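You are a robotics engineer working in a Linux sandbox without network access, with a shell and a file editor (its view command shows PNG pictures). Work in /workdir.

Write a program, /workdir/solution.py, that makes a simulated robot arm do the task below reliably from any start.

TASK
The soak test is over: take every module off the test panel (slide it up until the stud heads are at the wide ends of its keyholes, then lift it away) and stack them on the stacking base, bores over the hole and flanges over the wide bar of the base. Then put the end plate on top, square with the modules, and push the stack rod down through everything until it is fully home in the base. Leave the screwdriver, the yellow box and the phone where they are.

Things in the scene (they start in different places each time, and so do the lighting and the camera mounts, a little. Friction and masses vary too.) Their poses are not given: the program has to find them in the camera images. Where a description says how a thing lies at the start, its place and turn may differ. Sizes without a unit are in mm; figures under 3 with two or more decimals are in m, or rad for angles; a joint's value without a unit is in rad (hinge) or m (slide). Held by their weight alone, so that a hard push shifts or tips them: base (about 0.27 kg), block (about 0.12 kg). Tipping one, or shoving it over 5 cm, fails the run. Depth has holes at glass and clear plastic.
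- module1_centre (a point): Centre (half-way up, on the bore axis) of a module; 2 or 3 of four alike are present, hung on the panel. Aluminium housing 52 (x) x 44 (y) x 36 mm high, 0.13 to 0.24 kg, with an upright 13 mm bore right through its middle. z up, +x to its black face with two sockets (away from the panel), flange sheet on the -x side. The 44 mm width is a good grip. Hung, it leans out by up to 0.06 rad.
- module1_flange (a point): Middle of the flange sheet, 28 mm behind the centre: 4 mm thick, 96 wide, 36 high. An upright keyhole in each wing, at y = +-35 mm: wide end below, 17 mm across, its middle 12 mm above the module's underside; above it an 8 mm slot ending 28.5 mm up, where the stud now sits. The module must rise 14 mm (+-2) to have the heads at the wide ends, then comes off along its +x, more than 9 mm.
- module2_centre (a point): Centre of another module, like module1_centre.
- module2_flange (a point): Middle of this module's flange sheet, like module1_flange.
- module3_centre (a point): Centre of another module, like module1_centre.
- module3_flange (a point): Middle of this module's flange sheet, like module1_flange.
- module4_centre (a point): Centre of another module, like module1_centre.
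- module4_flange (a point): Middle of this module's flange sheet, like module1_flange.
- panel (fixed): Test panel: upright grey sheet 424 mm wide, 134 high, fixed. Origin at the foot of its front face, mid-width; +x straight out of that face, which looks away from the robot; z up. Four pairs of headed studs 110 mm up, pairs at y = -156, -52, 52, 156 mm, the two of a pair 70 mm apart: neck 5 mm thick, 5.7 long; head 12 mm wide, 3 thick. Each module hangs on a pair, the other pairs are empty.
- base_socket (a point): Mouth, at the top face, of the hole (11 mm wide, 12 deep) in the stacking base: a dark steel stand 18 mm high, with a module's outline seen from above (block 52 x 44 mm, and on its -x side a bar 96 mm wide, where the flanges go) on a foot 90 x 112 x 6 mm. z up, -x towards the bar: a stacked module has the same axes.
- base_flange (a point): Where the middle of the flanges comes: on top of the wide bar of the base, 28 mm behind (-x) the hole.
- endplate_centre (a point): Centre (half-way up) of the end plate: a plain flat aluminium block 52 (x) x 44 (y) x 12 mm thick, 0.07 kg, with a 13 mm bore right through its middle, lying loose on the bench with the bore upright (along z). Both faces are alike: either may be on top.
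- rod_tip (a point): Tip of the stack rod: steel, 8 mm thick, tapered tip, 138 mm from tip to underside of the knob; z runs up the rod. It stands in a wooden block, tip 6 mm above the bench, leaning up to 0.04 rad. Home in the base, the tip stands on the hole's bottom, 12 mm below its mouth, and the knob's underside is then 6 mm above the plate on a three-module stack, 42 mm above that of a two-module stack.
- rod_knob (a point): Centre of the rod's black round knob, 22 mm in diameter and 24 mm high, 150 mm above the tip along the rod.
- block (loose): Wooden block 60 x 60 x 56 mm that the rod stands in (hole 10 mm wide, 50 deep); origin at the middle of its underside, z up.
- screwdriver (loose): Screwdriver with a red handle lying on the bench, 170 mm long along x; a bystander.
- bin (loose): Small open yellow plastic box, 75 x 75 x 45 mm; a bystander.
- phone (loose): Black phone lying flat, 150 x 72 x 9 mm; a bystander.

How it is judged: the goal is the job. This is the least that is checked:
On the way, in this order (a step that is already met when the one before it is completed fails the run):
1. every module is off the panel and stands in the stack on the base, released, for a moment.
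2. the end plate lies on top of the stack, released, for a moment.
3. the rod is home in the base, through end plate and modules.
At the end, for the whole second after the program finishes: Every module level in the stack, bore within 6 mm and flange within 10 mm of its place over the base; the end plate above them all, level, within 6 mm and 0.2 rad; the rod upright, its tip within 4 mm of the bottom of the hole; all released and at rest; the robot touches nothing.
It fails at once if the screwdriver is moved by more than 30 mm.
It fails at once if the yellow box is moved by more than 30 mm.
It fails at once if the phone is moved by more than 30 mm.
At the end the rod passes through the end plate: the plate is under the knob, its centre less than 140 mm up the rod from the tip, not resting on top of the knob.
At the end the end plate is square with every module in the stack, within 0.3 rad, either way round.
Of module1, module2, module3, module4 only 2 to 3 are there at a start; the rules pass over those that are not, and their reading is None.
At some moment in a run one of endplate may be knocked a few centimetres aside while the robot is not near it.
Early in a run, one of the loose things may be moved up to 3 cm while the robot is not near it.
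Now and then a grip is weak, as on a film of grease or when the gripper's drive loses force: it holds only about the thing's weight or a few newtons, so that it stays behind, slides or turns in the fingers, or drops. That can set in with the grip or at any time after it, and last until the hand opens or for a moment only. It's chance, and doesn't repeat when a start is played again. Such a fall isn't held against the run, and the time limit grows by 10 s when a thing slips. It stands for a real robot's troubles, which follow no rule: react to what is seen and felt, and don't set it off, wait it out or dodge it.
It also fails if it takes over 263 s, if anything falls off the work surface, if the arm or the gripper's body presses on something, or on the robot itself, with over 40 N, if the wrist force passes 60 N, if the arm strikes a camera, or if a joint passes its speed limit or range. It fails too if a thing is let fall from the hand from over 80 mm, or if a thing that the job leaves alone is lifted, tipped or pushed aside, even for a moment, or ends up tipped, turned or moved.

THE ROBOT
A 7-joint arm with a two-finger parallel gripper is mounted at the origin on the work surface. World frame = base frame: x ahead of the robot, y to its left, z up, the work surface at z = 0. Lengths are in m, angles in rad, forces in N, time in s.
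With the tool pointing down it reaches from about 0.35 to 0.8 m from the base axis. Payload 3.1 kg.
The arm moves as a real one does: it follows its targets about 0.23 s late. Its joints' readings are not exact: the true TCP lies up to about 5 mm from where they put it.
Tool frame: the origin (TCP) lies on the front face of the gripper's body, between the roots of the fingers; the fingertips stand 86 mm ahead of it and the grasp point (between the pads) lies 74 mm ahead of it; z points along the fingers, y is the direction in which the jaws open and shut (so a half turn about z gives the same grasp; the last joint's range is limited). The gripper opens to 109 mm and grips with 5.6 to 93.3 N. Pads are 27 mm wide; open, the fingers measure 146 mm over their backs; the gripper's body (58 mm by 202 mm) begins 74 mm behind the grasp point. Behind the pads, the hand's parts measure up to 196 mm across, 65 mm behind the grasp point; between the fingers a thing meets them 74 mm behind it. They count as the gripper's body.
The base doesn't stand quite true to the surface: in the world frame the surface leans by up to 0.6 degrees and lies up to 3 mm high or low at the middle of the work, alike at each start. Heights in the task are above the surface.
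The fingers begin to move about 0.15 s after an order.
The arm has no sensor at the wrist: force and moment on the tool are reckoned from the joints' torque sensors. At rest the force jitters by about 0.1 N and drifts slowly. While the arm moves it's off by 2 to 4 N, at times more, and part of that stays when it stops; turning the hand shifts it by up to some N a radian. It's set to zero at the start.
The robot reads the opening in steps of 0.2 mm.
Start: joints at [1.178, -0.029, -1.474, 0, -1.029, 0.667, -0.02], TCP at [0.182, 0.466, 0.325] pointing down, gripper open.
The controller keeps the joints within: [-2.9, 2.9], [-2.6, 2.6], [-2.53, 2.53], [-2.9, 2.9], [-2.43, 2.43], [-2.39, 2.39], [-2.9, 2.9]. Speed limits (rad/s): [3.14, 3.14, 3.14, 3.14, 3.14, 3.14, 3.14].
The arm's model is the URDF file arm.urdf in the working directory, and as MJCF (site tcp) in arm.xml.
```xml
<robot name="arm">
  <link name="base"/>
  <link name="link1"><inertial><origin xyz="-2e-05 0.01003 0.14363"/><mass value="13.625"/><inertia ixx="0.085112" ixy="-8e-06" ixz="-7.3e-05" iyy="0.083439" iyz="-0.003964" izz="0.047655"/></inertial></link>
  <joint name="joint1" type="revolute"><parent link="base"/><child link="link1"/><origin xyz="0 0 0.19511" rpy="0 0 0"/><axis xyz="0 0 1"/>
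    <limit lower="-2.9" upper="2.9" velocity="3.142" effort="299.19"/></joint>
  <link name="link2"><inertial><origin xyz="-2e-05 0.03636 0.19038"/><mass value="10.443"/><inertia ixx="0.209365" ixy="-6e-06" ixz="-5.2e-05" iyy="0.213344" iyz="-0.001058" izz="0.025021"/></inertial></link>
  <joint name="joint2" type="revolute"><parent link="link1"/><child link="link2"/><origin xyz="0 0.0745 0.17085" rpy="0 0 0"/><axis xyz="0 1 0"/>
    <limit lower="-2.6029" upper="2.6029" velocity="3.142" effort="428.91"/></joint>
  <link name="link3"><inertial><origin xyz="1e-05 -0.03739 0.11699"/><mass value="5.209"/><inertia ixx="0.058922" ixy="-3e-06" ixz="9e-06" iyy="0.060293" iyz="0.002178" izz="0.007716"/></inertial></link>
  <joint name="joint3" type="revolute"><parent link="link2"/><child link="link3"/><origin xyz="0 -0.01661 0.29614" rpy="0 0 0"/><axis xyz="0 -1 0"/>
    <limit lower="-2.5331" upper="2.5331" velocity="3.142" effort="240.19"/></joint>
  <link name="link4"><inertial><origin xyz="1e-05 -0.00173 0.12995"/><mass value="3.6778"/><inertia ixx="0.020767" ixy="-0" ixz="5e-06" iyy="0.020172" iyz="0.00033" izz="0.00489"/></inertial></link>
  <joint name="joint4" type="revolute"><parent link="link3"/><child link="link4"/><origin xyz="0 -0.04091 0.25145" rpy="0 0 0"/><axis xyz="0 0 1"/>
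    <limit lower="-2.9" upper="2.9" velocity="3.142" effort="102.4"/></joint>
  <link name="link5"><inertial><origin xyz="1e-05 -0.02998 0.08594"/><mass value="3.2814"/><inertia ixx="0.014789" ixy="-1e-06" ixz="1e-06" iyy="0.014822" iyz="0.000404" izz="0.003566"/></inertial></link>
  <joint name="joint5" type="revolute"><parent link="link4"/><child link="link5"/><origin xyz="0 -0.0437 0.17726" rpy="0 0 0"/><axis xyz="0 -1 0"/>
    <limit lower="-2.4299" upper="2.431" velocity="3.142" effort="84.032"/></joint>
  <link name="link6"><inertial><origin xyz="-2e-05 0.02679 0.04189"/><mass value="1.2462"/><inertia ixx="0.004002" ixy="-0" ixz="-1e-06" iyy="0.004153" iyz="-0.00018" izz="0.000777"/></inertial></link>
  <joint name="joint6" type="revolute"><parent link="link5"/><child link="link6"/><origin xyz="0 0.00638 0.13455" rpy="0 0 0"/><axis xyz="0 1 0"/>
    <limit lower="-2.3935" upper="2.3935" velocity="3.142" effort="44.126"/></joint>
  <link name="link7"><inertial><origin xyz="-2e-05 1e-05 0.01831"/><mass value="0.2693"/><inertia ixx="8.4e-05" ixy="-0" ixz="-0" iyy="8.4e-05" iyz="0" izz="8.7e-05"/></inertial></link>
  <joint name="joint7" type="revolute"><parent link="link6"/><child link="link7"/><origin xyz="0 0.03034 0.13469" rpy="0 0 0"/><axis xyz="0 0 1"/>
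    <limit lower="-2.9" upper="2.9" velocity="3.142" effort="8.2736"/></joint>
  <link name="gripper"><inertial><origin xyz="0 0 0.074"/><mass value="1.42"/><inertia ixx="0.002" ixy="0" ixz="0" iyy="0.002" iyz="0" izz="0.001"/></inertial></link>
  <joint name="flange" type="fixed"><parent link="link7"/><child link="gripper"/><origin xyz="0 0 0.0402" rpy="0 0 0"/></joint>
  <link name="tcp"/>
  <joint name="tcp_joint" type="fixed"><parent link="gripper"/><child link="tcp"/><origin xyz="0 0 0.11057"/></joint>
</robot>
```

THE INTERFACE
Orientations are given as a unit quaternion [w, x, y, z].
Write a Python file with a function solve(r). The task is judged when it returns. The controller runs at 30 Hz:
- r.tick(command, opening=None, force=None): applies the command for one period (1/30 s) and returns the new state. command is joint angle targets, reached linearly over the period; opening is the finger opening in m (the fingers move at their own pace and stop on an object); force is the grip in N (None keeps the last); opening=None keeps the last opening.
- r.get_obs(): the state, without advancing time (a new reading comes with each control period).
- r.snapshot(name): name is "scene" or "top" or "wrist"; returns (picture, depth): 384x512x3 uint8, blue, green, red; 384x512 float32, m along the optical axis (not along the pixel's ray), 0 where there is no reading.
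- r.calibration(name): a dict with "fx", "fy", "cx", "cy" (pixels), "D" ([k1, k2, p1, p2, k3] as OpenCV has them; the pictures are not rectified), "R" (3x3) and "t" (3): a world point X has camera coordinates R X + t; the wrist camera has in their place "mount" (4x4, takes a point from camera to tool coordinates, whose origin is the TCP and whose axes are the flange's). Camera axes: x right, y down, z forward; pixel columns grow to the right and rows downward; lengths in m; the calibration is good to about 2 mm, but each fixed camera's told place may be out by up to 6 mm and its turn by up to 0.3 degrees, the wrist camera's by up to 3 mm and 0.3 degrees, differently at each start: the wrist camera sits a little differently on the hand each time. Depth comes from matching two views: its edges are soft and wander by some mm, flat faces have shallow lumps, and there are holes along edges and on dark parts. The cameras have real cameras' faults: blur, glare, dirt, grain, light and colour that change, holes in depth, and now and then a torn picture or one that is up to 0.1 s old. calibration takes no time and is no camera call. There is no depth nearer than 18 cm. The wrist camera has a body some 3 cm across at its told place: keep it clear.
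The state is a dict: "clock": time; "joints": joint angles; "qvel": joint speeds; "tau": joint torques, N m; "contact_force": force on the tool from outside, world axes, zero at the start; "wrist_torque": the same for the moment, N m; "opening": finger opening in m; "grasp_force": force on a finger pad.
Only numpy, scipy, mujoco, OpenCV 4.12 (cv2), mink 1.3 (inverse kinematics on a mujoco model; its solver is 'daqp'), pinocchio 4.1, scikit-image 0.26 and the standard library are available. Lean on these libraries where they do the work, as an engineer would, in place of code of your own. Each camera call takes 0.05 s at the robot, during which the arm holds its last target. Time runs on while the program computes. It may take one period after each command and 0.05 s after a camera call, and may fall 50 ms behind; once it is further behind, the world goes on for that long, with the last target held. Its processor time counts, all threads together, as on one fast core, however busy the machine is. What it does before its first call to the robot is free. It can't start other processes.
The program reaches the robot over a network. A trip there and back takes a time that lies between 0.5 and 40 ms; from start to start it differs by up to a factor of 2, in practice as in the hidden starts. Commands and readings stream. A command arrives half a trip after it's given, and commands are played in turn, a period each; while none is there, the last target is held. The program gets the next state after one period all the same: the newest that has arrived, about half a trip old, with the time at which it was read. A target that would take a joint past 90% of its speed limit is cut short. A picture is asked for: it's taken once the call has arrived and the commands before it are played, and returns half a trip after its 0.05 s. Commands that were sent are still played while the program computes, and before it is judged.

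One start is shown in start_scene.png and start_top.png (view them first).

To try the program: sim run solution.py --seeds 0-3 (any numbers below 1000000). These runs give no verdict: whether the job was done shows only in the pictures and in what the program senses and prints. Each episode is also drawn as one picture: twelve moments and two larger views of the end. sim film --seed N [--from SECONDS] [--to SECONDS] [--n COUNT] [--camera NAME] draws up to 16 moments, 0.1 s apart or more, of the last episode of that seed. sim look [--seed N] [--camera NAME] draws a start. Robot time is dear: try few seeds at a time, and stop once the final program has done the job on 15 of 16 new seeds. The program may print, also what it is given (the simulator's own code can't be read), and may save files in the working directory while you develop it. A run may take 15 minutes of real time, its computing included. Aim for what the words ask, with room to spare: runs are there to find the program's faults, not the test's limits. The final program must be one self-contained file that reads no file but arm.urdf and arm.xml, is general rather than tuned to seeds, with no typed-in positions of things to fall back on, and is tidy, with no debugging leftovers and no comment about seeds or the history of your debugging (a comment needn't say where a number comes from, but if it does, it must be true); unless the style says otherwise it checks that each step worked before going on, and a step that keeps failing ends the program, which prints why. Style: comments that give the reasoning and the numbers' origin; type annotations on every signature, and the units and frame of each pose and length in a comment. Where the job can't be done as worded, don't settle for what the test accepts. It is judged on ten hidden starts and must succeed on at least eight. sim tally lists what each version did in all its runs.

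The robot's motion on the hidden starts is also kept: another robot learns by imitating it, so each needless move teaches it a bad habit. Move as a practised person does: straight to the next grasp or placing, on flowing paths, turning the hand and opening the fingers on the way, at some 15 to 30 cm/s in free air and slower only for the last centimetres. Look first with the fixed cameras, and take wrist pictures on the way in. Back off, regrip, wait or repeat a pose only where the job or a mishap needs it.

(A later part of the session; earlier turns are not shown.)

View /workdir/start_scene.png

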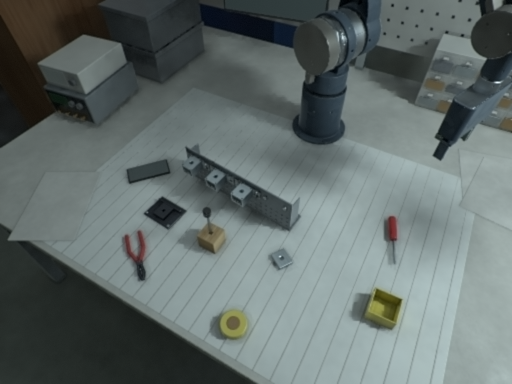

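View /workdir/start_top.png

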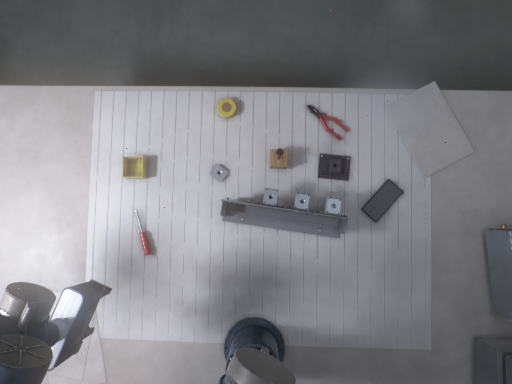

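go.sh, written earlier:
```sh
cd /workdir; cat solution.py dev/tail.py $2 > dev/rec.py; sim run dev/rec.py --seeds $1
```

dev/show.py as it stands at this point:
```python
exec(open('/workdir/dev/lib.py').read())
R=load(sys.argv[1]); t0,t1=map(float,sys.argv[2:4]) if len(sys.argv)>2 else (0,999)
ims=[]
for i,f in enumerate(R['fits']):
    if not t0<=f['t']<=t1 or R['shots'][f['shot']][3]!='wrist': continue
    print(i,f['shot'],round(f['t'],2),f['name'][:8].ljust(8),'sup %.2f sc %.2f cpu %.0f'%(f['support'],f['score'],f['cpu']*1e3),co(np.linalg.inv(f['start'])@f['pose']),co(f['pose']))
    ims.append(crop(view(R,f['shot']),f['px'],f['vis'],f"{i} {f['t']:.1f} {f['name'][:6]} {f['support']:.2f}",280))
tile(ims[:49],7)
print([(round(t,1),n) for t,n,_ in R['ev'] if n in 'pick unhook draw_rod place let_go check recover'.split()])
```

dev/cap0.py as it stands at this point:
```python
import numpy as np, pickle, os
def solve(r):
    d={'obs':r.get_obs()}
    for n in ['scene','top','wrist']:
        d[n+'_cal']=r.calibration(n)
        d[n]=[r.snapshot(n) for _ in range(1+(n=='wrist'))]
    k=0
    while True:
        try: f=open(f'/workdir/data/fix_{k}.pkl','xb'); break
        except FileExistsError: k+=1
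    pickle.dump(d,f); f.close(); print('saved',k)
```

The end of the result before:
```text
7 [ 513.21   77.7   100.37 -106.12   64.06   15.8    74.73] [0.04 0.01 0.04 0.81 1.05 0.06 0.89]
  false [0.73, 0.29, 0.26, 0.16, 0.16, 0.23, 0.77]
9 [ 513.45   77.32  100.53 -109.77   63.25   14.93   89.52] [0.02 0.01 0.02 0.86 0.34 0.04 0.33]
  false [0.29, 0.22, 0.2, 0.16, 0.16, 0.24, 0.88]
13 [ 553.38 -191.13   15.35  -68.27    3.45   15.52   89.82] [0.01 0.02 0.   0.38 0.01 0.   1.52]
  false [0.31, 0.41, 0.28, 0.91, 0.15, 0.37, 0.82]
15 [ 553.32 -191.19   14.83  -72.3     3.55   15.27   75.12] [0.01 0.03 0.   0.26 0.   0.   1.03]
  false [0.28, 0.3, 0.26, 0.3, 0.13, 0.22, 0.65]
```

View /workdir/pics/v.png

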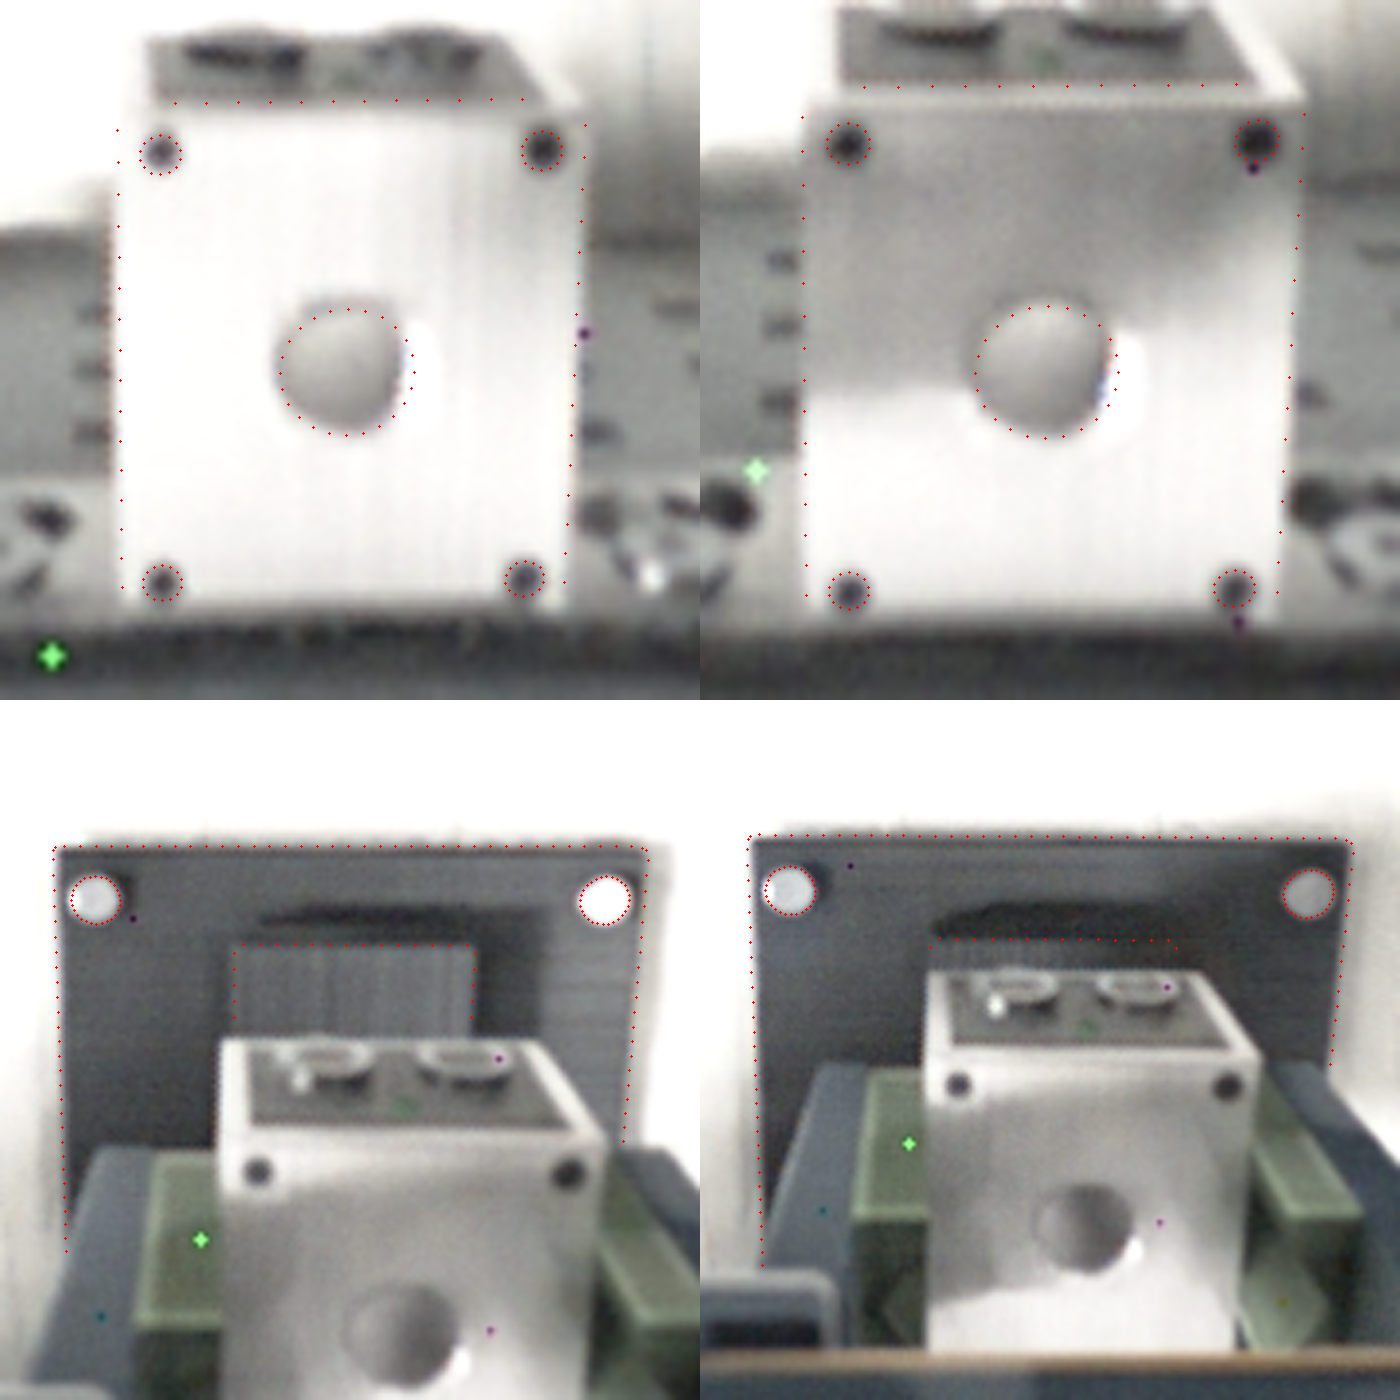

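```bash
cd /workdir; cat > dev/t7.py <<'E'
exec(open('/workdir/dev/lib.py').read())
def views(d,n):
    c=d[n+'_cal']; T=np.eye(4); T[:3,:3]=c['R']; T[:3,3]=c['t']; L=Lens(c)
    return View(d[n][0],L,np.linalg.inv(T))
ims=[]
for k in range(28):
    d=pickle.load(open(f'data/fix_{k}.pkl','rb'))
    vs=[views(d,'top'),views(d,'scene')]
    pa=find_panel(vs[1]); ba=find_base(vs,pa); S=np.array([pa@PANEL_BOX]+[m@MODULE.boxes[0] for m in find_modules(vs,pa)])
    ws=[ba,ba@frame(2*FOOT_SHIFT,yaw=np.pi)]
    sc=np.array([[fit_edges(v,base_edges,w,(4,4,0,0,0,30),S).score for w in ws] for v in vs])
    pl=find_plate(vs,np.array([pa@PANEL_BOX,ba@BASE_BOXES[0]]))
    print(k,sc[:,0]-sc[:,1],[round(fit_edges(v,plate_edges,pl@frame(yaw=y),(4,4,0,0,0,100),S).score,2) for v in vs for y in (0,1.57)])
    W=carry(pl,plate_edges(carry(np.linalg.inv(pl),vs[0].eye))[:,:3]); ims.append(crop(vs[0],vs[0].pixels(W),text=str(k),out=250))
tile(ims,7)
E
python3 dev/t7.py; bash dev/go.sh 0
```

View /workdir/pics/v.png

```text
0 [0.1  0.12] [0.61, 0.58, 0.56, 0.54]
1 [0.06 0.15] [0.58, 0.49, 0.48, 0.5]
2 [0.05 0.18] [0.63, 0.55, 0.61, 0.56]
3 [0.07 0.09] [0.6, 0.47, 0.61, 0.57]
4 [0.09 0.16] [0.61, 0.59, 0.61, 0.56]
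5 [0.1  0.19] [0.64, 0.53, 0.61, 0.55]
6 [0.08 0.09] [0.64, 0.58, 0.55, 0.59]
7 [0.1  0.19] [0.51, 0.48, 0.51, 0.47]
8 [0.1  0.17] [0.66, 0.57, 0.55, 0.68]
9 [0.1  0.19] [0.58, 0.52, 0.66, 0.6]
10 [0.11 0.15] [0.56, 0.52, 0.42, 0.48]
11 [0.07 0.18] [0.65, 0.6, 0.5, 0.5]
12 [0.11 0.19] [0.58, 0.47, 0.54, 0.5]
13 [0.11 0.2 ] [0.58, 0.51, 0.54, 0.5]
14 [0.12 0.16] [0.51, 0.5, 0.43, 0.44]
15 [0.07 0.12] [0.58, 0.57, 0.58, 0.53]
16 [0.1  0.19] [0.57, 0.56, 0.31, 0.62]
17 [0.11 0.17] [0.69, 0.5, 0.56, 0.53]
18 [0.02 0.1 ] [0.64, 0.5, 0.43, 0.43]
19 [0.05 0.17] [0.56, 0.56, 0.54, 0.59]
20 [0.12 0.12] [0.73, 0.58, 0.63, 0.57]
21 [0.08 0.14] [0.57, 0.53, 0.65, 0.53]
22 [0.1  0.17] [0.6, 0.55, 0.58, 0.59]
23 [0.09 0.16] [0.53, 0.52, 0.58, 0.54]
24 [0.09 0.16] [0.68, 0.52, 0.61, 0.6]
25 [0.09 0.18] [0.6, 0.5, 0.69, 0.58]
26 [0.09 0.09] [0.6, 0.47, 0.54, 0.55]
27 [0.09 0.15] [0.58, 0.48, 0.6, 0.54]
seed 0: ran (35.6 s, 0.21 s of it while the program computed)
  peaks (forces smoothed over 0.04 s; joint_speed as a share of its limit): {'wrist_N': 9.07, 'joint_speed': 0.23}
  printed:
    module: 0.2, 0.0 mm off the hole, turned 0.008 rad, top -0.6 mm
    module: 0.1, -0.3 mm off the hole, turned 0.007 rad, top -0.4 mm
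    end plate: 0.9, 0.1 mm off the hole, turned 0.023 rad, top -0.2 mm
    rod: -0.5, 0.7 mm off the hole, turned -0.001 rad, top -0.1 mm
    done: the stack is built and the rod is home
    record 1 t 34.3
seed 0 drawn, picture: /workdir/pics/film_32_0.png
1 run
```

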